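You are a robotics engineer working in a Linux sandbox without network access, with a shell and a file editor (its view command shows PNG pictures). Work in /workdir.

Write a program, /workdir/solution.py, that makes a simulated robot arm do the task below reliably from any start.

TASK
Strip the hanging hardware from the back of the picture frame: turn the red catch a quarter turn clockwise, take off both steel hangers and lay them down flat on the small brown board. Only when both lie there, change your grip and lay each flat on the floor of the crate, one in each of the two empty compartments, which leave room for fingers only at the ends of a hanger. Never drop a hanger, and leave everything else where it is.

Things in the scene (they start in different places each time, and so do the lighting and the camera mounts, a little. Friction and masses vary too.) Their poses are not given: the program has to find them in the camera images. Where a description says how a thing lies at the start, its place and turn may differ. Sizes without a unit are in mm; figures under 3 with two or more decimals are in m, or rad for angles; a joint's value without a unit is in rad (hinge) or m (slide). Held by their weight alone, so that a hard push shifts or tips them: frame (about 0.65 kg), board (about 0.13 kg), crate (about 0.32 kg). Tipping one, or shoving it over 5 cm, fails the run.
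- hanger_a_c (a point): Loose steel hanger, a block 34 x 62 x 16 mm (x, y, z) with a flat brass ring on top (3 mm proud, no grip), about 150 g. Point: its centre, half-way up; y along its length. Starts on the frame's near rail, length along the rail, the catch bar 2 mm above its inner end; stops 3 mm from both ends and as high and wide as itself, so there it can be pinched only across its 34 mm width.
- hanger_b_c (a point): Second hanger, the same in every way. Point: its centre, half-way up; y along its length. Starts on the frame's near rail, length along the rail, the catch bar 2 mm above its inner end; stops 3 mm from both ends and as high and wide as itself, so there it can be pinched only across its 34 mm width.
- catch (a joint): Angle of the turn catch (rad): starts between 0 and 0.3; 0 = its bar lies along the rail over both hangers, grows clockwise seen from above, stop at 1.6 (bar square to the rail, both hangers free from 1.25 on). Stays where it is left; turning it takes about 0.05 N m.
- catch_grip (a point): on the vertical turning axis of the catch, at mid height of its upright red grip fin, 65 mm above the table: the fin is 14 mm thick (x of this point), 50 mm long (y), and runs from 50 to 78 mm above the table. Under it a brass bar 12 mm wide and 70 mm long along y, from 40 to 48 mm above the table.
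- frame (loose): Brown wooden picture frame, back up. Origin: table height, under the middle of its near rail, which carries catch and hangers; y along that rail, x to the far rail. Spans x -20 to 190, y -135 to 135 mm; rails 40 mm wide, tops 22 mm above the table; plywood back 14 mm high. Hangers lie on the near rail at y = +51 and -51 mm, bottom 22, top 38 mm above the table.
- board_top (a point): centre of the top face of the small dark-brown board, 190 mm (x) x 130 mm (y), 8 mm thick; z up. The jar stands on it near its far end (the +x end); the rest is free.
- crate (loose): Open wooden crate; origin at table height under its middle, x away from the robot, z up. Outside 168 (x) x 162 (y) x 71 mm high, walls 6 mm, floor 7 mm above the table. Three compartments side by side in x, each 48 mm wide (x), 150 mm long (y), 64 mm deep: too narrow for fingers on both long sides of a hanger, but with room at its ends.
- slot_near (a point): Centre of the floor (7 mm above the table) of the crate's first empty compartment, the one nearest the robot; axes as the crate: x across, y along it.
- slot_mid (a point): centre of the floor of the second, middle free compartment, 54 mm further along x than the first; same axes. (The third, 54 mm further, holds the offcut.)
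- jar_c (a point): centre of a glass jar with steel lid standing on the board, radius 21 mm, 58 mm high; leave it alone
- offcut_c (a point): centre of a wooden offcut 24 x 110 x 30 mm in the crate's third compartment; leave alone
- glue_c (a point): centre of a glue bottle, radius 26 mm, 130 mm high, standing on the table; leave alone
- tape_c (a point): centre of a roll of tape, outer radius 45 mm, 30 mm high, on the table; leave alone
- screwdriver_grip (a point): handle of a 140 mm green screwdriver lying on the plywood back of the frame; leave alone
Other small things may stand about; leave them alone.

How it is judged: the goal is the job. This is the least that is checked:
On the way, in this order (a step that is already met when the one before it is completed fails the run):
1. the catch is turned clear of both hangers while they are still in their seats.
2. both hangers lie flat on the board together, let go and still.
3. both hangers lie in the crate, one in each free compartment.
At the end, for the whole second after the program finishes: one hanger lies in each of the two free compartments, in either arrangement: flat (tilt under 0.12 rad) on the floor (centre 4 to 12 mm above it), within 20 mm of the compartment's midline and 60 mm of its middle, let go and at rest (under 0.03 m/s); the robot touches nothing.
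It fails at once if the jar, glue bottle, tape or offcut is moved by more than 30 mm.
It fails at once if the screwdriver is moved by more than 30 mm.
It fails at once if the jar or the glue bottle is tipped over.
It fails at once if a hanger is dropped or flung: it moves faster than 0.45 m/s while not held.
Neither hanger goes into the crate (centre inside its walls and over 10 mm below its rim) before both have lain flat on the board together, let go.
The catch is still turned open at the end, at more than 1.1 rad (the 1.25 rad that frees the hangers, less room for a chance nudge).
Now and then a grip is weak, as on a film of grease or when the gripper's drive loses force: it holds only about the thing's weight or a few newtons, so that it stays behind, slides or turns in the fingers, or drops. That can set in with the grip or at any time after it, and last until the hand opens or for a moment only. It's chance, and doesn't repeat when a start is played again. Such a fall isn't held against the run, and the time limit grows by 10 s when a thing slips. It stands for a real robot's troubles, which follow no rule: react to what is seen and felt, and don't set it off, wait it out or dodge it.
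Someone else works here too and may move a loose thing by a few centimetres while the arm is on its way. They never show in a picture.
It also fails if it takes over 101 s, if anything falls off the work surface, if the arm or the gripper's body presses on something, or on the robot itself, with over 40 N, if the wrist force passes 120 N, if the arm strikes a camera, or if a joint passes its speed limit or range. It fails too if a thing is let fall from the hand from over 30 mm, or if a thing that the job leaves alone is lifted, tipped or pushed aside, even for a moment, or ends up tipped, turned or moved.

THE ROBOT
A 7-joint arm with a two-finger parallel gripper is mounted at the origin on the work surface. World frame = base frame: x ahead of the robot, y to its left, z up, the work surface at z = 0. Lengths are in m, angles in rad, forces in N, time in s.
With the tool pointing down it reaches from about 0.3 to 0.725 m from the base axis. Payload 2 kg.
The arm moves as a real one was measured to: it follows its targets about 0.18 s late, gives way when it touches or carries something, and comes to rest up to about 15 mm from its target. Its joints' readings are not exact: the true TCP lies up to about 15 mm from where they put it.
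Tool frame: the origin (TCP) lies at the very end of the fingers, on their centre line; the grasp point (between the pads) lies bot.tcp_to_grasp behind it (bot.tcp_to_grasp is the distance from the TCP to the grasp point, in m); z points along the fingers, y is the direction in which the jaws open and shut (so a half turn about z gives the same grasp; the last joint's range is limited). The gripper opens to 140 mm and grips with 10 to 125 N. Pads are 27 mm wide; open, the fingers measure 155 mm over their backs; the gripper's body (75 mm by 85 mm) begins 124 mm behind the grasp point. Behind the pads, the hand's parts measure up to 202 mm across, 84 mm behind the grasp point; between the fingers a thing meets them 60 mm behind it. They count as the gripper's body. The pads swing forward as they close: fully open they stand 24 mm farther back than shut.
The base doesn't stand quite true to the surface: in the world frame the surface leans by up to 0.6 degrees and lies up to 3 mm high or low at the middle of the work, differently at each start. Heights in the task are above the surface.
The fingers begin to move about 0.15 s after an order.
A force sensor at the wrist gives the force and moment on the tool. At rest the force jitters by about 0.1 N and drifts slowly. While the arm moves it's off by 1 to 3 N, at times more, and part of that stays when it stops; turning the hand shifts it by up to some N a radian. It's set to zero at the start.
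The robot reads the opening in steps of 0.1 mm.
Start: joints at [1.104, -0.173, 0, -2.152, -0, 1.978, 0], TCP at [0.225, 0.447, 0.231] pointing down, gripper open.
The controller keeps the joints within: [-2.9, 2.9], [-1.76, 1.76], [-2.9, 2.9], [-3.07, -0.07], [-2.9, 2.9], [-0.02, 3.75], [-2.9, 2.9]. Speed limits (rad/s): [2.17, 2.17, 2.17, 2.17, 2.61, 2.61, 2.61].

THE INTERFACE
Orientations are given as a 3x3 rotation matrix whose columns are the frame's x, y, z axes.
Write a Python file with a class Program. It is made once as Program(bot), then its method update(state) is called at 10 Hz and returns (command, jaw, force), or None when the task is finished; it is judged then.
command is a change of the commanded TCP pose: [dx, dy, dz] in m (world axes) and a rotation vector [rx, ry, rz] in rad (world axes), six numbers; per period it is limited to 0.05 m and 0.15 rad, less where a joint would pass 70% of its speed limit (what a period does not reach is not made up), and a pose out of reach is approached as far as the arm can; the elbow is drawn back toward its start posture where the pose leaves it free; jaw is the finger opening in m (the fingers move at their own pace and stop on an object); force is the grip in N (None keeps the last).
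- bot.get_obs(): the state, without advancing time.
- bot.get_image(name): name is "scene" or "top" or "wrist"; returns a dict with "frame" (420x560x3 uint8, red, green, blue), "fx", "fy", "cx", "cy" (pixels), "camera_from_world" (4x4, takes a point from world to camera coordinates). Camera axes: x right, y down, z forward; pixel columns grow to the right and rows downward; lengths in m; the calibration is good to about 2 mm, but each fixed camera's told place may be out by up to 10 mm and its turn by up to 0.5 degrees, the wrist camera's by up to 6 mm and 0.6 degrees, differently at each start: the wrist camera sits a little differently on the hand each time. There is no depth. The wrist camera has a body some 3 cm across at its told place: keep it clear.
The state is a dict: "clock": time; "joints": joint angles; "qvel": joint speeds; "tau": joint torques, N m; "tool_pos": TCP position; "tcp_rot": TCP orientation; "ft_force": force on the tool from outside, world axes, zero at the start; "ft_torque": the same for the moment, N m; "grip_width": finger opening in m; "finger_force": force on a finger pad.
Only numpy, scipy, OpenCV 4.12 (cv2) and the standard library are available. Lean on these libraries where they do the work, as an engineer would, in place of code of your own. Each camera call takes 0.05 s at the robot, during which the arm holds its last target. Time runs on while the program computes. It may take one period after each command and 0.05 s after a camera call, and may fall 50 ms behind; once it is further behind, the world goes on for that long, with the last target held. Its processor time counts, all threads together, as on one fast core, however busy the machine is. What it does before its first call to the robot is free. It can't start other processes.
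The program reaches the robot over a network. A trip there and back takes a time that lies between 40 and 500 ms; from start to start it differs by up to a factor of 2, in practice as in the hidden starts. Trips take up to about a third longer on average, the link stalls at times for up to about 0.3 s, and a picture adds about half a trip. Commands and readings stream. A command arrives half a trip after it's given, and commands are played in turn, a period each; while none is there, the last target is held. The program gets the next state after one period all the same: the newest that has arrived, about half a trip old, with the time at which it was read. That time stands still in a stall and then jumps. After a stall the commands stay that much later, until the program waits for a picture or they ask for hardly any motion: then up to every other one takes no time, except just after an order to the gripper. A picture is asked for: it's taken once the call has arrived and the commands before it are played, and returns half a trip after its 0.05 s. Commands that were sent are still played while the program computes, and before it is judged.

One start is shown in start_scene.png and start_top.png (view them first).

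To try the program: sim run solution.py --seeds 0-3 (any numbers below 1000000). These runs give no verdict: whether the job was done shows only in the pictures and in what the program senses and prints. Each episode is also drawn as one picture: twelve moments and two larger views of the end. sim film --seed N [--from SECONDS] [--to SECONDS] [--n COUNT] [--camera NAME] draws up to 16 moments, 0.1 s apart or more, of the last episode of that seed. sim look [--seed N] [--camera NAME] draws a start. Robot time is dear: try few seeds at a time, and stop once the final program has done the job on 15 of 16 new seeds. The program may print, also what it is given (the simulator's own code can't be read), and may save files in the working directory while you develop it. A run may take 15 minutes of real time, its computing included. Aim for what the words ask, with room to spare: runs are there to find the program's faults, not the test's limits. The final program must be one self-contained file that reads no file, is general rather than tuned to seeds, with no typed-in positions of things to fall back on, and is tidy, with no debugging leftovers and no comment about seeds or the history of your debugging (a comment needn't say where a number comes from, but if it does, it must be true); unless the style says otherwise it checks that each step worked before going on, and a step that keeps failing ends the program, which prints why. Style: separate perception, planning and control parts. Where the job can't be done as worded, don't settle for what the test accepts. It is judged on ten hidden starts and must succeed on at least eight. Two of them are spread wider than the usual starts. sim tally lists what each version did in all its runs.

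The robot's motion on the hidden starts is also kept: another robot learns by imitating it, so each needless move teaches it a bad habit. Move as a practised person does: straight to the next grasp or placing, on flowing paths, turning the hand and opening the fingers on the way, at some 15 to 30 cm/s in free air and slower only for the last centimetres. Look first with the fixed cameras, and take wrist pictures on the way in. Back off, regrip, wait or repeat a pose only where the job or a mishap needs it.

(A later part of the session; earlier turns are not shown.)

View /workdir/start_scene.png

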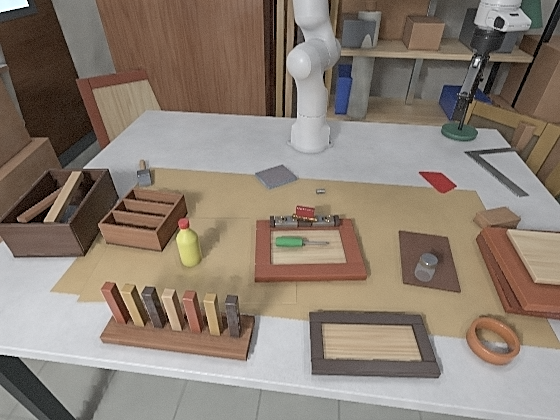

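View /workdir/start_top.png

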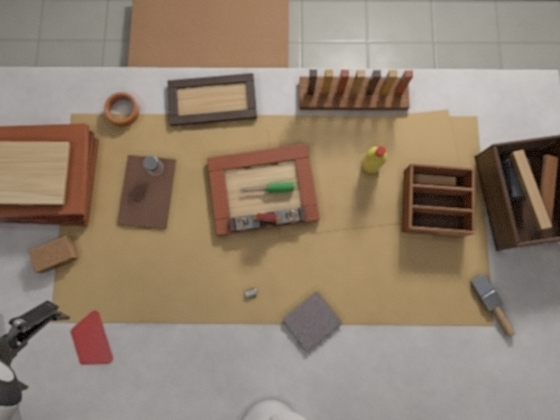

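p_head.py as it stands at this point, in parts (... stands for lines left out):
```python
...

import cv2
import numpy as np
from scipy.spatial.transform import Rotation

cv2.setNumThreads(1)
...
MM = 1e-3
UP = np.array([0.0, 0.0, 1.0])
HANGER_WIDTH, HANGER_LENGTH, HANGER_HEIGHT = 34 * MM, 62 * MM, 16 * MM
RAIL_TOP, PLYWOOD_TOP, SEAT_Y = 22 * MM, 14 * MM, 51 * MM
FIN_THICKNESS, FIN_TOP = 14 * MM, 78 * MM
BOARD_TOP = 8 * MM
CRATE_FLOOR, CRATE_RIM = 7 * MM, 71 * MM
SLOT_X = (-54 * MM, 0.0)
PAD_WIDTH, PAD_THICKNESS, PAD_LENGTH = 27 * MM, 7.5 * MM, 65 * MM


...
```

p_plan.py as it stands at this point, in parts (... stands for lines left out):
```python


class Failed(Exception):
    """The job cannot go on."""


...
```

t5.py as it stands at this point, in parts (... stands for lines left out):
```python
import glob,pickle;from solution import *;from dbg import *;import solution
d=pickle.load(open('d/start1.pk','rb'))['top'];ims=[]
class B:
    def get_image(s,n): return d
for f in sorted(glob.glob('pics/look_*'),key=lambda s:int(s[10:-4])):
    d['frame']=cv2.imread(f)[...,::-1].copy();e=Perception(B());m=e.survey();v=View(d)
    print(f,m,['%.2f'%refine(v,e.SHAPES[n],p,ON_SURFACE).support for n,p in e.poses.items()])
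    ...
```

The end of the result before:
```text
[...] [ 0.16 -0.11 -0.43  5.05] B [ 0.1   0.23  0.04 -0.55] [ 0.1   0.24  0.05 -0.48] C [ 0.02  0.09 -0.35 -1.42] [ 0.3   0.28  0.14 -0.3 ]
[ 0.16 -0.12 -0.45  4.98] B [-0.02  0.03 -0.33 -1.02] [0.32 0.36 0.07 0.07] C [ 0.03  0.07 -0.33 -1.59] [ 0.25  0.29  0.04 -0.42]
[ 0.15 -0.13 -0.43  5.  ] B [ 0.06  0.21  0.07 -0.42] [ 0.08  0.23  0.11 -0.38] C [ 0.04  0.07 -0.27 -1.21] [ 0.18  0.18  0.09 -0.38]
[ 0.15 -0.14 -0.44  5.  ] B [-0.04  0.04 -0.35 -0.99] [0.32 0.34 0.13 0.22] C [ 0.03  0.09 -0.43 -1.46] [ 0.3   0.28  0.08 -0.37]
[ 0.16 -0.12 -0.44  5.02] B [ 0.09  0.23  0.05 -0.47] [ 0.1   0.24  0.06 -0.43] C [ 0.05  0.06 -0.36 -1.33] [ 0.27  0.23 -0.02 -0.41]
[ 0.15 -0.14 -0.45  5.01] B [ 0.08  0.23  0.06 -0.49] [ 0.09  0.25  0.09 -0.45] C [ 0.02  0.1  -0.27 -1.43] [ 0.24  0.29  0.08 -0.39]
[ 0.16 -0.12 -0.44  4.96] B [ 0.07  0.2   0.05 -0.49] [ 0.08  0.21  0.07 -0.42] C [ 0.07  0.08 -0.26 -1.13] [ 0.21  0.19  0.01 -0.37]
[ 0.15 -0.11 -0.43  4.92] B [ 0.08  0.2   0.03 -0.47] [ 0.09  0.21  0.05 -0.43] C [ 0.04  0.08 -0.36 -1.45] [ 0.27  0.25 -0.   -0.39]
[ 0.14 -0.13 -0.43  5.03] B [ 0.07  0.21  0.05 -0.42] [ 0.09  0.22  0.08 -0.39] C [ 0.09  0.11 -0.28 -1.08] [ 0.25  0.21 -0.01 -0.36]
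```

```bash
cd /workdir; python3 lg.py 0 22.8 26.4 | cut -c1-30,105-; sim film --seed 1 --from 25.9 --to 28.2 --n 8 --camera wrist
```

```text
22.82 [ 543.2  -21.6   29.4] p2.3] F [   0.3    0.3    0.2] 56 56.0 0 0
22.93 [ 543.2  -21.6   29.4] p2.2] F [   0.4    0.5    0.3] 56 56.0 0 0
23.02 [ 543.2  -21.6   29.4] p2.0] F [   0.3    0.6    0.2] 22 56.0 0 1
23.12 [ 543.2  -21.6   29.4] p2.0] F [   0.2    0.5    0.1] 22 56.0 0 1
23.22 [ 543.2  -21.6   29.4] p2.0] F [   0.5    0.3    0.1] 22 56.0 0 1
23.33 [ 543.2  -21.6   29.4] p2.0] F [  -0.0    0.5    0.3] 22 53.6 0 1
23.43 [ 543.2  -21.6   31.2] p2.2] F [  -6.9    2.2   27.5] 22 32.2 31 0
23.53 [ 543.2  -21.6   35.0] p2.5] F [   0.4    0.3   -1.4] 22 31.5 42 0
23.62 [ 543.2  -21.6   42.1] p2.5] F [   0.3    0.4    2.0] 22 31.5 42 0
23.73 [ 543.2  -21.6   52.6] p2.3] F [  -0.2    0.7    0.8] 22 31.5 42 0
23.83 [ 543.2  -21.6   64.5] p2.3] F [  -0.0    0.4   -0.7] 22 31.5 42 0
23.92 [ 543.2  -21.6   78.0] p1.8] F [  -0.1    0.2   -1.9] 22 31.5 42 0
24.02 [ 542.6  -27.8   88.7] p0.6] F [   0.1    0.9   -2.6] 22 31.5 42 0
24.12 [ 541.5  -40.4   96.6] p1.3] F [   0.2   -0.0   -2.4] 22 31.5 42 0
24.23 [ 539.7  -59.2  101.9] p2.7] F [  -0.1    0.5   -2.2] 22 31.5 42 0
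24.33 [ 537.4  -84.3  104.4] p3.3] F [   0.8   -0.6   -1.7] 22 31.5 42 0
24.43 [ 535.1 -109.4  106.9] p3.6] F [   0.6    0.7   -1.4] 22 31.5 42 0
24.51 [ 532.8 -134.6  109.4] p3.7] F [   1.5    1.4   -1.5] 22 31.5 42 0
24.62 [ 530.4 -159.7  111.9] p3.5] F [   0.1    2.6   -1.8] 22 31.5 42 0
24.73 [ 528.1 -184.8  114.4] p3.6] F [   1.3    2.0   -1.3] 22 31.5 42 0
24.82 [ 525.8 -209.9  115.6] p3.7] F [   0.5    0.9   -2.1] 22 31.5 42 0
24.93 [ 523.5 -235.0  115.6] p3.9] F [   0.8    0.1   -2.1] 22 31.5 42 0
25.03 [ 521.2 -260.1  114.4] p3.4] F [   0.5    0.0   -2.2] 22 31.5 42 0
25.12 [ 518.8 -285.2  111.9] p3.4] F [   1.1    0.3   -1.2] 22 31.5 42 0
25.21 [ 516.5 -310.3  109.4] p2.6] F [   0.2    0.2   -0.9] 22 31.5 42 0
25.33 [ 514.2 -335.4  106.9] p1.3] F [  -0.1    0.6   -1.1] 22 31.5 42 0
25.43 [ 511.9 -360.5  104.4] p1.1] F [  -0.7    0.7   -0.6] 22 31.5 42 0
25.52 [ 509.5 -385.6  101.9] p1.3] F [   0.2   -0.0   -2.3] 22 31.5 42 0
25.62 [ 507.8 -404.5  100.0] p1.5] F [   0.9    0.1   -1.9] 22 31.5 42 0
25.73 [ 506.6 -417.0   98.7] p1.8] F [   0.7   -0.6   -2.2] 22 31.5 42 0
25.82 [ 506.1 -423.3   98.1] p1.8] F [   0.8    0.3   -1.2] 22 31.5 42 0
25.93 [ 505.9 -423.4   94.6] p1.8] F [   0.9    0.2   -1.2] 22 31.5 42 0
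26.29 [ 505.6 -423.5   87.5] p1.8] F [   0.1   -0.6   -1.5] 22 33.2 13 0
26.38 [ 505.1 -423.8   76.9] p1.7] F [  -0.0   -0.0   -1.7] 22 30.8 46 0
picture: /workdir/pics/part_0_1.png
```

```bash
cd /workdir; python3 - <<'E'
s=open('p_head.py').read()
s=s.replace("from scipy.spatial","from scipy.optimize import linprog\nfrom scipy.spatial")
s=s.replace("SLOT_X = (-54 * MM, 0.0)\n","NEAR_SLOT_X, MID_SLOT_X = -54 * MM, 0.0\n").replace("BOARD_TOP = 8 * MM\n","BOARD_TOP, JAR_TOP = 8 * MM, 66 * MM\n")
s=s.replace("RAIL_TOP, PLYWOOD_TOP, SEAT_Y = 22 * MM, 14 * MM, 51 * MM","RAIL_TOP, SEAT_Y = 22 * MM, 51 * MM")
s=s.rstrip()+'''


def patch(xs, ys, z=0.0, count=7):
    """A grid of points over a level rectangle."""
    return box_corners(np.linspace(*xs, count), np.linspace(*ys, count), [z])


def distance(a, b):
    """Distance between two points, seen from above."""
    return np.linalg.norm(np.subtract(a[:2], b[:2]))

'''
open('p_head.py','w').write(s)

s=open('p_perc.py').read()
s=s.replace("MAGENTA, 0.2)","MAGENTA, 0.15)").replace("8, 0, MAGENTA, 0.15)","8, 0, MAGENTA, 0.11)")
s=s.replace('''

def edge_profiles(''','''JAR_LID = Shape(8).outline([(20 * np.cos(a), 20 * np.sin(a)) for a in np.arange(9) * np.pi / 4],
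                           66, 66, BLUE, 0.15)


def edge_profiles(''',1)
s=s.replace('''    def hide(self''','''    def on_plane(self, pixels, height):
        rays = np.c_[(pixels - self.centre) / self.focal, np.ones(len(pixels))] @ self.pose[:3, :3].T
        return self.pose[:3, 3] + rays * ((height - self.pose[2, 3]) / rays[:, 2:])

    def colours(self, points):
        """Rows of (log brightness, red, magenta, blue) at world points."""
        pixels = np.clip(np.round(self.project(points)), 0, np.array(self.visible.shape[::-1]) - 1)
        columns, rows = pixels.astype(int).T
        return np.column_stack([np.log(self.rgb[rows, columns, 1] + 12)]
                               + [ratio[rows, columns] for ratio in self.ratios[RED:]])

    def hide(self''',1)
s=s[:s.index("class Perception:")]+'''def largest_blob(mask):
    """Pixels (column, row) of the largest connected part of a mask."""
    count, labels, stats, _ = cv2.connectedComponentsWithStats(mask.astype(np.uint8))
    if count < 2:
        return np.zeros((0, 2))
    return np.argwhere(labels == 1 + stats[1:, cv2.CC_STAT_AREA].argmax())[:, ::-1]


class Terrain:
    """The height of the known things, as level boxes."""

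    def __init__(self, floor):
        self.floor, self.boxes = floor, []

    def add(self, pose, boxes):
        """Boxes are (x0, x1, y0, y1, top) in mm, in the coordinates of the pose."""
        level = make_pose(pose[:3, 3], yaw_of(pose))
        self.boxes += [(level, np.array(box) * MM) for box in boxes]

    def heights(self, points):
        heights = np.full(len(points), self.floor)
        for pose, (x0, x1, y0, y1, top) in self.boxes:
            x, y, _ = relative(pose, points).T
            inside = (x >= x0) & (x <= x1) & (y >= y0) & (y <= y1)
            heights[inside] = np.maximum(heights[inside], pose[2, 3] + top)
        return heights

    def rest(self, pose):
        """How a hanger would rest here: on the lowest plane that clears what is under it."""
        level = make_pose(pose[:3, 3], yaw_of(pose))
        under = patch((-0.014, 0.014), (-0.028, 0.028), count=11)
        plane = linprog([0, 0, 1], -np.c_[under[:, :2], np.ones(len(under))],
                        -self.heights(transform(level, under)),
                        bounds=[(-1, 1), (-1, 1), (None, None)]).x
        level[2, 3] = plane[2]
        tilt = Rotation.from_rotvec([np.arctan(plane[1]), -np.arctan(plane[0]), 0])
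        level[:3, :3] = level[:3, :3] @ tilt.as_matrix()
        return level


class Perception:
    """Keeps the poses of frame, board and crate, and finds the small parts on them."""

    SHAPES = {"frame": FRAME, "crate": CRATE, "board": BOARD}
    BOXES = {   # the first of each is the whole footprint
        "frame": [(-20, 190, -135, 135, 14), (-20, 20, -135, 135, 22), (150, 190, -135, 135, 22),
                  (-20, 190, 95, 135, 22), (-20, 190, -135, -95, 22), (-17, 17, -17, 17, 38),
                  (-17, 17, 85, 97, 38), (-17, 17, -97, -85, 38)],
        "crate": [(-84, 84, -81, 81, 7), (-84, 84, 75, 81, 71), (-84, 84, -81, -75, 71),
                  (42, 66, -55, 55, 37)] + [(x - 3, x + 3, -81, 81, 71) for x in (-81, -27, 27, 81)],
        "board": [(-95, 95, -65, 65, 8)]}

    def __init__(self, bot):
        self.bot = bot
        self.poses = {}
        self.seen_heights = {name: [] for name in self.SHAPES}
        self.catch = 0.15
        self.riders = []    # things to leave alone: (what it lies on, pose on that, boxes)
        self.glue = None
        self.told_mount = self.mount = None

    # ---- The fixed camera

    def survey(self):
        """Find the things in the top camera's picture; return the names of those missing."""
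        view = View(self.bot.get_image("top"))
        paper = np.median(view.colours(patch((0.3, 0.7), (-0.45, 0.45), count=25)), axis=0)
        for name, shape in self.SHAPES.items():
            starts = search(view, shape, np.array([0.52, 0, 0]), (0.26, 0.58),
                            np.arange(-0.7, 0.71, 0.07), 0.004, count=10)
            fits = [refine(view, shape, start, ON_SURFACE) for start in starts]
            scores = [fit.support * self.colour_match(view, name, fit.pose, paper) ** 2
                      for fit in fits]
            if max(scores) > 0.25:
                self.poses[name] = fits[np.argmax(scores)].pose
        missing = [name for name in self.SHAPES if name not in self.poses]
        if not missing:
            self.survey_bystanders(view, paper)
        return missing

    @staticmethod
    def colour_match(view, name, pose, paper):
        """The share of a thing's face that has its colour, taken against the table's paper."""
        def against_paper(xs, ys, z):
            return (view.colours(transform(pose, patch(xs, ys, z, 15))) - paper).T

        if name == "board":
            bright, red, magenta, blue = against_paper((-0.085, 0.04), (-0.055, 0.055), BOARD_TOP)
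            return np.mean((bright < -0.15) & (red < 0.18) & (magenta > 0.11) & (blue > -0.08))
        if name == "crate":
            bright, _, magenta, _ = against_paper((-0.075, 0.075), (-0.07, 0.07), CRATE_RIM)
            return np.mean((bright < -0.2) & (magenta > 0.04))
        return 1.0

    def survey_bystanders(self, view, paper):
        """Note where the jar, the screwdriver and the glue bottle are, to keep clear of them."""
        board, frame = self.poses["board"], self.poses["frame"]
        jar = search(view, JAR_LID, transform(board, (0.065, 0, 0)), (0.03, 0.05), [0.0], 0.002)[0]
        self.riders.append(("board", np.linalg.inv(board) @ jar, [(-26, 26, -26, 26, 66)]))

        green = largest_blob(view.ratios[RED] - paper[RED] < -0.4)
        if len(green) > 30:
            handle = relative(frame, view.on_plane(green, 0.03))[:, :2]
            middle = handle.mean(axis=0)
            axis = np.linalg.svd(handle - middle, full_matrices=False)[2][0]
            axis *= -np.sign(axis[1] * middle[1])   # the shaft points to the frame's middle
            self.riders.append(("frame", make_pose((*middle, 0), np.arctan2(axis[1], axis[0])),
                                [(-35, 35, -12, 12, 38), (35, 105, -3, 3, 26)]))

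        yellow = largest_blob(view.ratios[MAGENTA] - paper[MAGENTA] < -0.25)
        if len(yellow) > 30:
            centre = view.on_plane(yellow, 0.06).mean(axis=0)
            self.glue = centre * [1, 1, 0]

    # ---- The wrist camera

    def calibrate(self, state):
        """Find how the wrist camera sits from where it sees the open fingertips; arm at rest."""
        view = View(self.bot.get_image("wrist"))
        view.pose = self.told_mount = np.linalg.inv(hand_pose(state)) @ view.pose
        shape = finger_shape(state["grip_width"])
        starts = search(view, shape, np.zeros(3), 0.012, [0.0], 0.001, count=1)
        fit = best_fit(view, shape, starts + [np.eye(4)], np.array([0.01, 0.01, 0.01, 0, 0, 0.01]))
        self.mount = np.linalg.inv(fit.pose) @ self.told_mount
        return fit.support > 0.6

    def wrist_view(self, opening, holding):
        view = View(self.bot.get_image("wrist"))
        view.hand = view.pose @ np.linalg.inv(self.told_mount)
        view.pose = view.hand @ self.mount
        for part in hand_outline(opening, holding):
            view.hide(transform(view.hand, part))
        return view

    def locate(self, view, name):
        """Update a thing's pose from a wrist view; return whether it was seen.

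        The thing is level, so the tilt it seems to have is an error in the hand's reading;
        the view is turned about the TCP to take that out.
        """
        shape, last = self.SHAPES[name], self.poses[name]
        starts = search(view, shape, last[:3, 3], 0.075,
                        yaw_of(last) + np.arange(-0.4, 0.41, 0.05), 0.003, count=4)
        fit = best_fit(view, shape, starts + [last], NEAR_SURFACE)
        nudges = 0.007 * np.array([(0, 0, 0), (1, 0, 0), (-1, 0, 0), (0, 1, 0), (0, -1, 0)])
        starts = [make_pose(place, yaw_of(fit.pose)) for place in transform(fit.pose, nudges)]
        fit = best_fit(view, shape, starts, NEAR_SURFACE)
        if fit.support < 0.55 or abs(fit.pose[2, 3] - last[2, 3]) > 0.025:
            return False

        level = np.eye(4)
        level[:3, :3] = Rotation.from_rotvec(np.cross(fit.pose[:3, 2], UP)).as_matrix()
        level[:3, 3] = view.hand[:3, 3] - level[:3, :3] @ view.hand[:3, 3]
        view.pose, view.hand = level @ view.pose, level @ view.hand
        place = transform(level, fit.pose[:3, 3])
        if not any(self.seen_heights.values()):   # the first offset between the cameras
            for pose in self.poses.values():
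                pose[:3, 3] += place - last[:3, 3] if pose is not last else 0
        self.seen_heights[name].append(place[2])
        place[2] = np.mean(self.seen_heights[name])
        self.poses[name] = make_pose(place, yaw_of(fit.pose))
        return True

    def read_catch(self, view):
        """Update the catch's angle, clockwise from the rail; return whether its fin was seen."""
        frame = self.poses["frame"]
        starts = [frame @ make_pose(yaw=-angle) for angle in np.arange(0, 1.61, 0.2)]
        fit = best_fit(view, FIN, starts, np.array([0.002, 0.002, 0, 0, 0, 0.3]))
        if fit.support > 0.4:
            self.catch = nearest_turn(yaw_of(frame) - yaw_of(fit.pose), 0.8)
        return fit.support > 0.4

    @staticmethod
    def flat_hangers(view, point, span):
        """Hangers that lie flat at the height of a point and near it, the nearest first."""
        starts = search(view, HANGER, point, span, np.arange(0, np.pi, 0.1), 0.002, count=5)
        fits = [refine(view, HANGER, start, ON_SURFACE) for start in starts]
        found = []
        for pose, support in sorted(fits, key=lambda fit: -fit.support):
            if support > 0.62 and all(distance(pose[:3, 3], p[:3, 3]) > 0.03 for p in found):
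                found.append(pose)
        return sorted(found, key=lambda pose: distance(pose[:3, 3], point))

    @staticmethod
    def fallen_hanger(view, point, span, terrain, other):
        """The pose of a hanger that rests on anything near a point, apart from the `other` one."""
        best = Fit(None, 0.55)
        for height in (0.005, 0.03, CRATE_RIM):
            centre = np.r_[point[:2], terrain.floor + height]
            for start in search(view, HANGER, centre, span, np.arange(0, np.pi, 0.1), 0.003, 4):
                rough = refine(view, HANGER, start, np.array([0.02, 0.02, 0.02, 0.2, 0.2, 0.2]))
                if rough.support < 0.45 or distance(rough.pose[:3, 3], other) < 0.02:
                    continue
                eye, place = view.pose[:3, 3], rough.pose[:3, 3]
                for _ in range(2):   # down the line of sight, to where it would rest
                    rest = terrain.rest(make_pose(place, yaw_of(rough.pose)))
                    place = eye + (place - eye) * (rest[2, 3] - eye[2]) / (place[2] - eye[2])
                flat = make_pose((*place[:2], terrain.heights([place])[0]), yaw_of(rough.pose))
                for pose, doubt in ((rest, 0), (flat, 0.08)):
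                    fit = refine(view, HANGER, pose, ON_SURFACE)
                    if fit.support - doubt > best.support:
                        best = Fit(fit.pose, fit.support - doubt)
        return best.pose

    @staticmethod
    def held_hanger(view, expected):
        """Refine the pose, in the hand, of the hanger that is held."""
        masked, view.visible = view.visible, np.ones_like(view.visible)
        fit = refine(view, HANGER, view.hand @ expected, np.array([0.005, 0.005, 0, 0, 0, 0.05]),
                     reaches=(12, 7, 3, 3))
        view.visible = masked
        return np.linalg.inv(view.hand) @ fit.pose if fit.support > 0.45 else expected

    # ---- The scene as known

    def nearest_thing(self, point):
        """The name of the big thing nearest to a point, and the distance to its footprint."""
        def gap(name):
            x0, x1, y0, y1, _ = np.array(self.BOXES[name][0]) * MM
            local = relative(self.poses[name], point)
            return distance(local, np.clip(local[:2], (x0, y0), (x1, y1)))

        name = min(self.SHAPES, key=gap)
        return name, gap(name)

    def terrain(self, near):
        terrain = Terrain(self.poses[self.nearest_thing(near)[0]][2, 3])
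        for name, boxes in self.BOXES.items():
            terrain.add(self.poses[name], boxes)
        terrain.add(self.poses["frame"] @ make_pose(yaw=-self.catch),
                    [(-6, 6, -35, 35, 48), (-7, 7, -25, 25, 78)])
        for name, pose, boxes in self.riders:
            terrain.add(self.poses[name] @ pose, boxes)
        if self.glue is not None:
            terrain.add(make_pose(self.glue), [(-35, 35, -35, 35, 130)])
        return terrain
'''
s=s.replace('''            for pose in self.poses.values():
                pose[:3, 3] += place - last[:3, 3] if pose is not last else 0
''','''            offset = make_pose(np.clip(place - last[:3, 3], -0.02, 0.02))
            self.poses = {key: offset @ pose for key, pose in self.poses.items()}
''').replace("# the first offset between the cameras","# the cameras differ by about as much elsewhere")
s=s.replace("        self.visible = np.ones(g.shape, np.float32)\n","        self.visible = np.ones(g.shape, np.float32)\n        self.hand = None    # the hand's pose, for a wrist picture\n")
open('p_perc.py','w').write(s)

s=open('p_ctrl.py').read()
s=s.replace("FAST, BRISK, SLOW, CREEP = 0.28, 0.14, 0.045, 0.02 ","FAST, BRISK, SLOW, CREEP = 0.28, 0.16, 0.055, 0.02 ")
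s=s.replace("GRIP_FORCE = 40.0\n","FIRM, LIGHT = 35.0, 12.0                             # N of grip\n")
s=s.replace('''        self.jaw = state["grip_width"]
''','''        self.jaw, self.grip_force = state["grip_width"], FIRM
        self.lifts = [0.0]
''')
s=s.replace('''state["clock"])

    @property''','''state["clock"])
        self.lifts = self.lifts[-11:] + [state["ft_force"][2]]

    @property''')
s=s.replace('''    @property
    def force(self):
        return self.state["ft_force"]

''','')
s=s.replace("            error[:] = 0\n","            error[:5] = 0\n")
a=s.index("    def finish_path")
s=s[:a]+'''    def finish_path(self):
        yield from self.wait((self.BLEND - 1) * PERIOD)

    def arrived(self, across, height=np.inf, turn=0.05):
        error = np.abs(self.error_to(self.lead))
        return np.linalg.norm(error[:2]) < across and error[2] < height and error[5] < turn

    def feeler(self):
        """A function that gives the upward push on the hand beyond what it feels now."""
        free = np.median(self.lifts)
        return lambda: self.state["ft_force"][2] - free

    def stay(self):
        """Drop what is left of the path and stay where the arm is."""
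        self.lead[:3] = self.position
        self.recent = [self.lead.copy()] * self.BLEND
        self.path = [self.lead.copy() for _ in self.path]

    def grip(self, width):
        """Close on something of a known width; return whether the fingers press it firmly."""
        def firm():
            return self.state["finger_force"] > 0.6 * self.grip_force

        self.jaw, self.grip_force = max(0.0, width - 0.012), FIRM
        yield from self.wait(1.2, lambda: firm() or self.opening < width + 0.002)
        self.touching = True
        return (yield from self.wait(0.3, firm))

    def release(self, opening):
        closed = self.opening
        self.held_width, self.jaw = None, opening
        yield from self.wait(1.0, lambda: self.opening > min(closed + 0.003, opening - 0.001))
        self.touching, self.grip_force = False, FIRM


def capped(vector, limit):
    return vector * min(1.0, limit / max(np.linalg.norm(vector), 1e-12))
'''
open('p_ctrl.py','w').write(s)
E
cat > p_plan.py <<'E'


# ======================================================================================
# Planning
# ======================================================================================

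HOVER = 0.11                # height of the TCP for travel and for the look before a descent
CATCH_TURNED, CATCH_CLEAR = 1.55, 1.35
TIP_HEIGHT = 4.5 * MM       # of the fingertips above a gripped hanger's underside
BOARD_SPOTS = (-8 * MM, -67 * MM)   # x on the board for the first and the second hanger
MAX_SETBACKS = 7

Grip = namedtuple("Grip", "tcp yaw width opening")


class Setback(Exception):
    """A step did not work and is to be planned again."""


class Failed(Exception):
    """The job cannot go on."""


class Hanger:
    """What is known of a hanger. Its pose is kept on the nearest big thing, and moves with it."""

    def __init__(self, eyes, pose):
        self.eyes = eyes
        self.put(pose)

    def put(self, pose, lost=False):
        self.base, self.lost = self.eyes.nearest_thing(pose[:3, 3])[0], lost
        self.local = np.linalg.inv(self.eyes.poses[self.base]) @ pose

    @property
    def pose(self):
        return self.eyes.poses[self.base] @ self.local

    @property
    def place(self):
        return self.pose[:3, 3]

    @property
    def flat(self):
        return not self.lost and self.local[2, 2] > np.cos(0.08)

    def lies_on(self, name, height):
        return self.flat and self.base == name and abs(self.local[2, 3] - height) < 0.003

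    @property
    def on_board(self):
        x, y, _ = np.abs(self.local[:3, 3])
        return self.lies_on("board", BOARD_TOP) and x < 0.08 and y < 0.045

    @property
    def slot(self):
        """The x of the free compartment on whose floor it lies, or None."""
        x, y, _ = self.local[:3, 3]
        if self.lies_on("crate", CRATE_FLOOR) and abs(y) < 0.05:
            return next((s for s in (NEAR_SLOT_X, MID_SLOT_X) if abs(x - s) < 0.014), None)
        return None


def reachable_yaw(yaw, place, current, give=0.0):
    """The hand's yaw or its half turn, near `current` and within the last joint's range.

    Where the yaw is not exact, up to `give` is yielded to spare a half turn.
    """
    bearing, limit = np.arctan2(place[1], place[0]), 2.67
    free = limit - np.pi / 2 + give
    yaw = nearest_turn(yaw, np.clip(current, bearing - free, bearing + free))
    return np.clip(yaw, bearing - limit, bearing + limit)


def finger_ground(width, opening, margin):
    """Points under the two pads between a gripped and an open width, in the hand's frame."""
    half = PAD_WIDTH / 2 + margin
    pad = patch((-half, half), (width / 2 + 0.002, opening / 2 + PAD_THICKNESS + margin))
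    return np.vstack([pad, -pad])


def plan_grip(pose, terrain, widths, current_yaw):
    """The first grip, across one of `widths`, for which the fingers have room; or None."""
    centre = transform(pose, (0, 0, HANGER_HEIGHT / 2))
    for width in widths:
        turn = np.pi / 2 if width == HANGER_WIDTH else 0.0
        yaw = reachable_yaw(yaw_of(pose) + turn, centre, current_yaw)
        side = (HANGER_WIDTH + HANGER_LENGTH - width) / 2 - 0.008
        for slack, shift in [(s, k * side) for k in (0, 0.5, -0.5, 1, -1) for s in (0.022, 0.012)]:
            hand = make_pose(centre, yaw) @ make_pose((shift, 0, 0))
            pads = transform(hand, finger_ground(width, width + slack, 0.002))
            knuckles = transform(hand, finger_ground(width, width + slack + 0.06, 0.006))
            tip = max(centre[2] - HANGER_HEIGHT / 2 + TIP_HEIGHT,
                      terrain.heights(pads).max() + 0.003,
                      terrain.heights(knuckles).max() - PAD_LENGTH)
            if tip < centre[2] + 0.003:
                return Grip(np.r_[hand[:2, 3], tip - pad_setback(width)], yaw, width, width + slack)
    return None


def plan_board_spot(board, yaw, terrain, wanted_x):
    """The spot on the board, near the wanted one, with room for a hanger and both grips."""
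    needed = np.vstack([
        patch((-0.022, 0.022), (-0.036, 0.036)),
        finger_ground(HANGER_LENGTH, HANGER_LENGTH + 0.022, 0.003),
        transform(make_pose(yaw=np.pi / 2), finger_ground(HANGER_WIDTH, HANGER_WIDTH + 0.012, 0.005))])
    offsets = box_corners(np.arange(-71, 20, 4) * MM, np.arange(-28, 29, 7) * MM, [BOARD_TOP])
    spots = transform(board, offsets)
    points = spots[:, None] + transform(make_pose(yaw=yaw), needed)
    blocked = terrain.heights(points.reshape(-1, 3)).reshape(len(spots), -1) > spots[0, 2] + 0.003
    return spots[np.argmin(blocked.sum(axis=1) + np.hypot(offsets[:, 0] - wanted_x, offsets[:, 1]))]


class Job:
    """The order of the work. Each step is chosen from what is known, so a setback is redone."""

    def __init__(self, arm, eyes):
        self.arm, self.eyes = arm, eyes
        self.hangers = []
        self.both_rested = False    # both have been seen lying on the board together
        self.in_hand = None         # pose of the held hanger in the hand's frame

    def run(self):
        missing = self.eyes.survey()
        if missing:
            raise Failed("the top camera does not show the " + " and the ".join(missing))
        if not self.eyes.calibrate(self.arm.state):
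            raise Failed("the wrist camera does not show the fingertips")
        frame = self.eyes.poses["frame"]
        side = np.sign(relative(frame, self.eyes.poses["board"][:3, 3])[1])
        self.hangers = [Hanger(self.eyes, frame @ make_pose((0, y, RAIL_TOP)))
                        for y in (side * SEAT_Y, -side * SEAT_Y)]
        setbacks = 0
        while True:
            try:
                if (yield from self.next_step()):
                    return
            except Setback as reason:
                print(f"Setback: {reason}")
                setbacks += 1
                if setbacks > MAX_SETBACKS:
                    raise Failed(f"too many setbacks, the last being: {reason}") from None

    def next_step(self):
        """Do one step; return True when the job is seen to be done."""
        first, second = self.hangers
        lost = [hanger for hanger in self.hangers if hanger.lost]
        if self.both_rested:
            due = [h for h in self.hangers if h.slot is None or h.slot == self.other(h).slot]
        else:
            due = [h for h in self.hangers if not h.on_board] or self.hangers
        if lost:
            yield from self.find(lost[0])
        elif self.eyes.catch < CATCH_CLEAR:
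            yield from self.turn_catch()
        elif due:
            nearest = min(due, key=lambda hanger: distance(hanger.place, self.arm.lead))
            yield from self.transfer(first if len(due) == 2 and first.base == "frame" else nearest)
        else:
            yield from self.check_crate()
            return {first.slot, second.slot} == {NEAR_SLOT_X, MID_SLOT_X}
        return False

    # ---- Knowledge

    def at(self, name, point):
        return transform(self.eyes.poses[name], point)

    def other(self, hanger):
        return self.hangers[hanger is self.hangers[0]]

    def terrain_for(self, hanger, near):
        terrain = self.eyes.terrain(near)
        terrain.add(self.other(hanger).pose, [(-17, 17, -31, 31, 19)])
        return terrain

    def hand_yaw(self, name, turn, give=0.0):
        pose = self.eyes.poses[name]
        return reachable_yaw(yaw_of(pose) + turn, pose[:3, 3], self.arm.lead[3], give)

    # ---- Moves

    def travel(self, goal, yaw, opening=None):
        """Rise clear and go to a point in a flat arc, turning and opening the hand on the way."""
        arm = self.arm
        clear = min(goal[2], self.eyes.terrain(arm.lead[:3]).floor + HOVER)
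        if arm.lead[2] < clear - 0.005:
            yield from arm.move(np.r_[arm.lead[:2], clear], speed=BRISK)
        if opening:
            arm.jaw = opening
        start = arm.lead.copy()
        line = np.linspace(start[:3], goal, 30)
        rise = min(0.015, 0.05 * distance(start, goal))
        apex = (start[:3] + goal) / 2 + rise * UP
        if self.eyes.glue is not None:
            passing = min(line[2:-2], key=lambda point: distance(point, self.eyes.glue))
            if distance(passing, self.eyes.glue) < 0.09:
                apex = np.r_[passing[:2], max(passing[2], 0.19)]
        share = distance(start, apex) / max(distance(start, goal), MM)
        yield from arm.move(apex, start[3] + share * (yaw - start[3]))
        yield from arm.move(goal, yaw)
        yield from arm.finish_path()

    def look(self, name):
        """Take a wrist picture and locate a thing in it; step back for a wider one if need be."""
        arm = self.arm
        for attempt in range(3):
            if attempt:
                middle = self.at(name, (0.06 if name == "frame" else 0, 0, 0.11 + 0.06 * attempt))
                ahead = transform(make_pose(yaw=arm.lead[3]), (0.04, 0, 0))
                yield from self.travel(middle + ahead, arm.lead[3])
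            view = self.eyes.wrist_view(arm.opening, bool(arm.held_width))
            if self.eyes.locate(view, name):
                return view
        raise Failed(f"the wrist camera does not find the {name}")

    def line_up(self, goal, yaw, entry, tolerance):
        """Come down to the `entry` height over a goal, and make sure of being in line."""
        arm = self.arm
        yield from arm.move(np.r_[goal[:2], min(entry, arm.lead[2])], yaw, BRISK)
        yield from arm.wait(2.0, lambda: arm.arrived(tolerance, turn=0.12))

    def lower(self, goal, push, limit):
        """Go straight down, slowly at the end. Return False if the hand meets something."""
        arm = self.arm
        for point, speed in ((goal + 0.016 * UP, BRISK), (goal, SLOW)):
            if not (yield from arm.move(point, speed=speed, stop=lambda: push() > limit)):
                return False
        return True

    def reach(self, grip, entry):
        """Bring the open fingers around something."""
        arm = self.arm
        arm.jaw = grip.opening
        yield from self.line_up(grip.tcp, grip.yaw, entry, 0.4 * (grip.opening - grip.width))
        push = arm.feeler()
        if (yield from self.lower(grip.tcp, push, 5)):
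            yield from arm.wait(1.5, lambda: push() > 4 or arm.arrived(0.003, 0.003))
        if push() > 4:
            arm.stay()
            if arm.position[2] > grip.tcp[2] + 0.006:
                raise Setback("the fingers met something on the way down")
            yield from arm.move(arm.lead[:3] + 0.006 * UP, speed=SLOW)
            yield from arm.wait(0.8, lambda: arm.arrived(0.003, 0.003))

    def close_on(self, grip):
        """Grip and check it. A weak grip is taken anew; one on a hanger's seat, higher up."""
        arm = self.arm
        for _ in range(3):
            firm = yield from arm.grip(grip.width)
            excess = arm.opening - grip.width
            if firm and -0.004 < excess < 0.002:
                return
            print(f"Poor grip: {arm.opening / MM:.1f} mm, {arm.state['finger_force']:.0f} N")
            yield from arm.release(grip.opening)
            if excess < -0.004:
                break
            if firm:
                yield from arm.move(arm.lead[:3] + 0.004 * UP, speed=SLOW)
                yield from arm.wait(0.8, lambda: arm.arrived(0.003, 0.002))
        raise Setback("the fingers got no proper grip")

    # ---- Steps

    def turn_catch(self):
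        arm, eyes = self.arm, self.eyes
        opening = FIN_THICKNESS + 0.036

        def yaw_for(angle):
            return yaw_of(eyes.poses["frame"]) + np.pi / 2 - angle

        yield from self.travel(self.at("frame", (0, 0, HOVER + 0.015)), yaw_for(eyes.catch), opening)
        view = yield from self.look("frame")
        if not eyes.read_catch(view):
            print("The catch is not clearly seen; the fingers will square it.")
        grip = Grip(self.at("frame", (0, 0, FIN_TOP - 0.02)), yaw_for(eyes.catch),
                    FIN_THICKNESS, opening)
        yield from self.reach(grip, grip.tcp[2] + 0.036)
        yield from self.close_on(grip)
        yield from arm.move(arm.lead[:3], yaw_for(CATCH_TURNED))
        yield from arm.wait(1.5, lambda: arm.arrived(np.inf, turn=0.1))
        yield from arm.release(opening)
        eyes.catch = CATCH_TURNED   # to be confirmed by the next look at the frame

    def transfer(self, hanger):
        """Take a hanger to the board or, by its ends once both have lain there, to the crate."""
        arm = self.arm
        by_ends = self.both_rested or all(h.on_board for h in self.hangers)
        widths = (HANGER_LENGTH, HANGER_WIDTH) if by_ends else (HANGER_WIDTH, HANGER_LENGTH)
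        grip = self.choose_grip(hanger, widths)
        turning_in_place = hanger.on_board and distance(arm.lead, grip.tcp) < 0.02
        height = self.eyes.poses[hanger.base][2, 3] + (0.075 if turning_in_place else HOVER)
        yield from self.travel(np.r_[grip.tcp[:2], max(height, grip.tcp[2] + 0.05)], grip.yaw,
                               grip.opening)
        yield from self.inspect(hanger)

        grip = self.choose_grip(hanger, widths)
        around = transform(make_pose(grip.tcp), patch((-0.055, 0.055), (-0.055, 0.055), count=23))
        tallest = self.terrain_for(hanger, grip.tcp).heights(around).max()
        yield from self.reach(grip, max(tallest, grip.tcp[2] + 0.02) + 0.016)
        yield from self.close_on(grip)
        self.in_hand = np.linalg.inv(hand_pose(arm.state)) @ hanger.pose
        self.in_hand[1, 3] = 0
        arm.held_width, arm.touching = grip.width, False
        try:
            yield from arm.move(arm.lead[:3] + 0.01 * UP, speed=0.1)
            if self.both_rested and hanger.flat and grip.width == HANGER_LENGTH:
                yield from self.lay_in_crate(hanger)
            else:
                yield from self.lay_on_board(hanger)
        except Slipped:
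            arm.stay()
            arm.touching = False
            if np.linalg.norm(arm.position - grip.tcp) > 0.05:
                hanger.put(make_pose(arm.position), lost=True)
            raise Setback("the hanger slipped from the fingers") from None

    def choose_grip(self, hanger, widths):
        grip = plan_grip(hanger.pose, self.terrain_for(hanger, hanger.place), widths,
                         self.arm.lead[3])
        if grip is None:
            raise Failed(f"a hanger lies at the {hanger.base} with no room for the fingers")
        return grip

    def inspect(self, hanger):
        """The look before a grasp: update the hanger's pose and confirm the earlier steps."""
        eyes = self.eyes
        if eyes.nearest_thing(hanger.place)[1] > 0.02:
            view = eyes.wrist_view(self.arm.opening, False)
        else:
            view = yield from self.look(hanger.base)
            if hanger.base == "frame" and eyes.read_catch(view) and eyes.catch < CATCH_CLEAR:
                raise Setback(f"the catch stands at only {eyes.catch:.2f} rad")
        if not self.both_rested and all(h.on_board for h in self.hangers):
            self.spot_hangers(view, self.hangers, self.at("board", (-0.02, 0, BOARD_TOP)), 0.08)
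            self.both_rested = all(h.on_board for h in self.hangers)
            if not self.both_rested:
                raise Setback("the hangers do not both lie flat on the board")
        elif hanger.flat:
            self.spot_hangers(view, [hanger], hanger.place, 0.05)
        if not hanger.flat and not self.spot_fallen(view, hanger, 0.05):
            hanger.lost = True
            raise Setback("the hanger is not where it was")

    def spot_hangers(self, view, hangers, point, span):
        """Match flat hangers in a view to the known ones; those left over count as lost."""
        found = self.eyes.flat_hangers(view, point, span)
        if len(hangers) == 1:
            other = self.other(hangers[0]).place
            found = [pose for pose in found if distance(pose[:3, 3], other) > 0.02]
        waiting = list(hangers)
        while waiting and found:
            hanger, k = min(((h, k) for h in waiting for k in range(len(found))),
                            key=lambda pair: distance(pair[0].place, found[pair[1]][:3, 3]))
            hanger.put(found.pop(k))
            waiting.remove(hanger)
        for hanger in waiting:
            hanger.lost = True

    def spot_fallen(self, view, hanger, span):
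        pose = self.eyes.fallen_hanger(view, hanger.place, span,
                                       self.terrain_for(hanger, hanger.place),
                                       self.other(hanger).place)
        if pose is not None:
            hanger.put(pose)
        return pose is not None

    def find(self, hanger):
        """Look for a hanger around the place where it was lost, from higher up if need be."""
        arm, eyes = self.arm, self.eyes
        name, gap = eyes.nearest_thing(hanger.place)
        yaw = self.hand_yaw("crate", 0) if name == "crate" and gap < 0.02 else arm.lead[3]
        for height, ahead, span in ((0.14, 0.04, 0.11), (0.24, 0.08, 0.2)):
            spot = make_pose((*hanger.place[:2], eyes.poses[name][2, 3] + height), yaw)
            yield from self.travel(transform(spot, (ahead, 0, 0)), yaw, 0.085)
            view = eyes.wrist_view(arm.opening, False)
            if gap < 0.05 and eyes.locate(view, name) and name == "frame":
                eyes.read_catch(view)
            if self.spot_fallen(view, hanger, span):
                return
        raise Failed("a fallen hanger is not to be seen lying on a broad face")

    def lay_on_board(self, hanger):
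        arm, other = self.arm, self.other(hanger)
        turn = np.pi / 2 if arm.held_width == HANGER_WIDTH else 0.0
        wanted_x = BOARD_SPOTS[other.on_board]
        for _ in range(3):
            yield from self.travel(self.at("board", (wanted_x, 0, HOVER - 0.015)),
                                   self.hand_yaw("board", turn, give=0.25))
            view = yield from self.look("board")
            if other.on_board:
                for pose in self.eyes.flat_hangers(view, other.place, 0.05)[:1]:
                    other.put(pose)
            yaw = self.hand_yaw("board", turn, give=0.25)
            board = self.eyes.poses["board"]
            spot = plan_board_spot(board, yaw - turn, self.terrain_for(hanger, board[:3, 3]), wanted_x)
            if not hanger.flat:
                arm.grip_force = LIGHT   # so that the board presses it level
            if (yield from self.set_down(hanger, spot, yaw, spot[2] + 0.055, 0.008)):
                return
        raise Failed("the hanger keeps meeting something on its way down to the board")

    def lay_in_crate(self, hanger):
        slot = NEAR_SLOT_X if self.other(hanger).slot == MID_SLOT_X else MID_SLOT_X
        for _ in range(3):
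            yield from self.travel(self.at("crate", (slot, 0, HOVER + 0.01)), self.hand_yaw("crate", 0))
            view = yield from self.look("crate")
            self.in_hand = self.eyes.held_hanger(view, self.in_hand)
            spot = self.at("crate", (slot, 0, CRATE_FLOOR))
            entry = spot[2] + CRATE_RIM - CRATE_FLOOR + 0.028
            if (yield from self.set_down(hanger, spot, self.hand_yaw("crate", 0), entry, 0.0045)):
                return
        raise Failed("the hanger keeps meeting the crate on its way in")

    def set_down(self, hanger, spot, yaw, entry, tolerance):
        """Lower the hanger onto a spot, and let go once it is felt to rest there.

        It may have slid down in the fingers, and so touch early. If it touches earlier than
        that explains, or not at all, it is kept and False is returned.
        """
        arm = self.arm
        goal = spot - transform(make_pose(yaw=yaw), self.in_hand[:3, 3] * [1, 0, 1])
        yield from self.line_up(goal, yaw, entry, tolerance)
        push = arm.feeler()
        needed = 3.0 if hanger.flat else 9.0

        def resting():
            return push() > (needed if arm.position[2] < goal[2] + 0.02 else needed + 3)

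        if (yield from self.lower(goal - 0.008 * UP, push, needed + 3)):
            if not (yield from arm.wait(0.9, resting)):
                yield from arm.move(goal - 0.03 * UP, speed=CREEP, stop=resting)
        landed = resting() and arm.position[2] < goal[2] + 0.017
        arm.stay()
        if not landed:
            print(f"No proper landing, {(arm.position[2] - goal[2]) / MM:.0f} mm above the spot")
            return False
        arm.touching = True
        place = transform(hand_pose(arm.state), self.in_hand[:3, 3])
        hanger.put(make_pose((*place[:2], spot[2]), yaw + yaw_of(self.in_hand)))
        yield from arm.release(arm.held_width + 0.012)
        return True

    def check_crate(self):
        """Withdraw to where both compartments show, and confirm the hangers in them."""
        yield from self.travel(self.at("crate", (0.01, 0, 0.15)), self.hand_yaw("crate", 0))
        view = yield from self.look("crate")
        middle = self.at("crate", ((NEAR_SLOT_X + MID_SLOT_X) / 2, 0, CRATE_FLOOR))
        self.spot_hangers(view, self.hangers, middle, 0.06)
        if any(hanger.slot is None for hanger in self.hangers):
            raise Setback("a hanger is not seen flat in its compartment")


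class Program:
    def __init__(self, bot):
        self.bot = bot
        self.arm = self.steps = None

    def update(self, state):
        if self.arm is None:
            self.arm = Arm(state)
            self.steps = Job(self.arm, Perception(self.bot)).run()
        self.arm.observe(state)
        try:
            return next(self.steps), self.arm.jaw, self.arm.grip_force
        except StopIteration:
            print("Done: both hangers lie flat in the crate.")
        except Failed as reason:
            print(f"Stopped: {reason}.")
        return None
E
cat >> p_dev.py <<'E'
_rel=Arm.release
def _r(s,o):
    print('  release at',np.round(s.position*1e3,1),s.state['ft_force'].round(1),round(s.opening*1e3,1));return (yield from _rel(s,o))
Arm.release=_r
_co=Job.close_on
def _c(s,g):
    yield from _co(s,g);print('  gripped',np.round((s.arm.position-g.tcp)*1e3,1),round(s.arm.opening*1e3,1),'catch %.2f'%s.eyes.catch)
Job.close_on=_c
_sd=Job.set_down
def _s(s,h,spot,*a):
    r=yield from _sd(s,h,spot,*a);print('  set',r,np.round((transform(hand_pose(s.arm.state),s.in_hand[:3,3])-spot)*1e3,1),'inhand',np.round(s.in_hand[:3,3]*1e3,1));return r
Job.set_down=_s
_put=Hanger.put
def _p(s,pose,lost=False):
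    _put(s,pose,lost);print('    hanger',s.base,np.round(s.local[:3,3]*1e3,1),'yaw %.2f tilt %.2f'%(nearest_turn(yaw_of(s.local),0),np.arccos(min(1,s.local[2,2]))),'LOST' if lost else '')
Hanger.put=_p
Arm.release=_rel
E
sed -i "s/^    print('  locate'.*;_VIEWS/    print('  locate',name,r,np.round(p[:3,3]*1e3,1),round(yaw_of(p),3),'z %.1f'%(1e3*(s.seen_heights[name] or [0])[-1]));_VIEWS/" p_dev.py
sh mk.sh; cat > t5.py <<'E'
import glob,pickle,time;from solution import *;from dbg import *;import solution
d=pickle.load(open('d/start1.pk','rb'))['top'];ims=[]
class B:
    def get_image(s,n): return d
for f in sorted(glob.glob('pics/look_*'),key=lambda s:int(s[10:-4])):
    d['frame']=cv2.imread(f)[...,::-1].copy();e=Perception(B());t=time.process_time();m=e.survey();t=time.process_time()-t;v=View(d)
    paper=np.median(v.colours(patch((0.3, 0.7), (-0.45, 0.45), count=25)), axis=0)
    print(f,m,'%.2f'%t,['%.2f'%(refine(v,e.SHAPES[n],p,ON_SURFACE).support*e.colour_match(v,n,p,paper)**2) for n,p in e.poses.items()],[(r[1][:2,3]*1e3).round() for r in e.riders],e.glue is not None)
    it=[(e.SHAPES[n],p) for n,p in e.poses.items()]+[(Shape(10).rectangle(*b[0],b[0][4],RED,1),e.poses[n]@p) for n,p,b in e.riders]
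    if e.glue is not None: it.append((JAR_LID,make_pose(e.glue)))
    ims.append(cv2.resize(draw(v,it,1)[50:350],None,fx=.72,fy=.72,interpolation=cv2.INTER_AREA))
cv2.imwrite('m.png',grid(ims,5))
E
python3 t5.py
```

View /workdir/m.png

```text
pics/look_9.png [] 0.16 ['0.88', '0.68', '0.73'] [array([ 59., -16.]), array([ 93., -32.])] True
pics/look_10.png [] 0.16 ['0.66', '0.69', '0.56'] [array([ 66., -14.]), array([ 96., -41.])] True
pics/look_11.png [] 0.16 ['0.89', '0.72', '0.88'] [array([68.,  8.]), array([ 81., -42.])] True
pics/look_12.png [] 0.16 ['0.85', '0.73', '0.57'] [array([ 68., -24.]), array([ 81., -37.])] True
pics/look_13.png [] 0.16 ['0.93', '0.73', '0.65'] [array([ 59., -19.]), array([ 91., -28.])] True
pics/look_14.png [] 0.16 ['0.85', '0.63', '0.72'] [array([64., -8.]), array([ 95., -21.])] True
pics/look_15.png [] 0.15 ['0.81', '0.79', '0.50'] [array([63., 18.]), array([ 87., -29.])] True
pics/look_16.png [] 0.15 ['0.91', '0.73', '0.84'] [array([68., -6.]), array([ 77., -21.])] True
pics/look_17.png [] 0.15 ['0.90', '0.76', '0.76'] [array([59., -6.]), array([ 92., -22.])] True
pics/look_18.png [] 0.15 ['0.76', '0.68', '0.71'] [array([62., -4.]), array([ 87., -35.])] True
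pics/look_19.png [] 0.16 ['0.75', '0.82', '0.49'] [array([60., -7.]), array([ 86., -48.])] True
pics/look_20.png [] 0.15 ['0.91', '0.83', '0.88'] [array([64., 18.]), array([100., -46.])] True
pics/look_21.png [] 0.16 ['0.91', '0.82', '0.95'] [array([67., 22.]), array([ 92., -41.])] True
pics/look_22.png [] 0.16 ['0.75', '0.62', '0.77'] [array([58., 18.]), array([ 78., -37.])] True
pics/look_23.png [] 0.16 ['0.88', '0.75', '0.52'] [array([67., 10.]), array([ 99., -54.])] True
pics/look_24.png [] 0.16 ['0.75', '0.68', '0.47'] [array([62., 10.]), array([ 87., -26.])] True
pics/look_25.png [] 0.16 ['0.71', '0.64', '0.79'] [array([60., 13.]), array([ 96., -31.])] True
pics/look_26.png [] 0.16 ['0.84', '0.79', '0.83'] [array([ 64., -26.]), array([ 94., -24.])] True
pics/look_27.png [] 0.16 ['0.72', '0.78', '0.53'] [array([64., -4.]), array([ 93., -50.])] True
pics/look_28.png [] 0.16 ['0.92', '0.86', '0.88'] [array([69.,  8.]), array([ 95., -27.])] True
pics/look_29.png [] 0.16 ['0.91', '0.83', '0.95'] [array([64., 24.]), array([100., -40.])] True
pics/look_30.png [] 0.16 ['0.53', '0.57', '0.56'] [array([68.,  4.]), array([ 91., -44.])] True
pics/look_31.png [] 0.16 ['0.91', '0.93', '0.91'] [array([ 69., -20.]), array([ 89., -22.])] True
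pics/look_32.png [] 0.16 ['0.88', '0.91', '0.92'] [array([ 65., -18.]), array([ 81., -42.])] True
pics/look_33.png [] 0.17 ['0.66', '0.72', '0.50'] [array([ 66., -29.]), array([ 99., -47.])] True
pics/look_34.png [] 0.16 ['0.88', '0.83', '0.78'] [array([64., 26.])] True
pics/look_35.png [] 0.16 ['0.91', '0.76', '0.80'] [array([64., -6.]), array([ 90., -20.])] True
pics/look_36.png [] 0.16 ['0.91', '0.84', '0.96'] [array([ 60., -10.]), array([ 83., -47.])] True
pics/look_37.png [] 0.16 ['0.86', '0.83', '0.85'] [array([65.,  2.]), array([ 95., -30.])] True
pics/look_38.png [] 0.16 ['0.61', '0.75', '0.51'] [array([63., 20.]), array([ 81., -44.])] True
```

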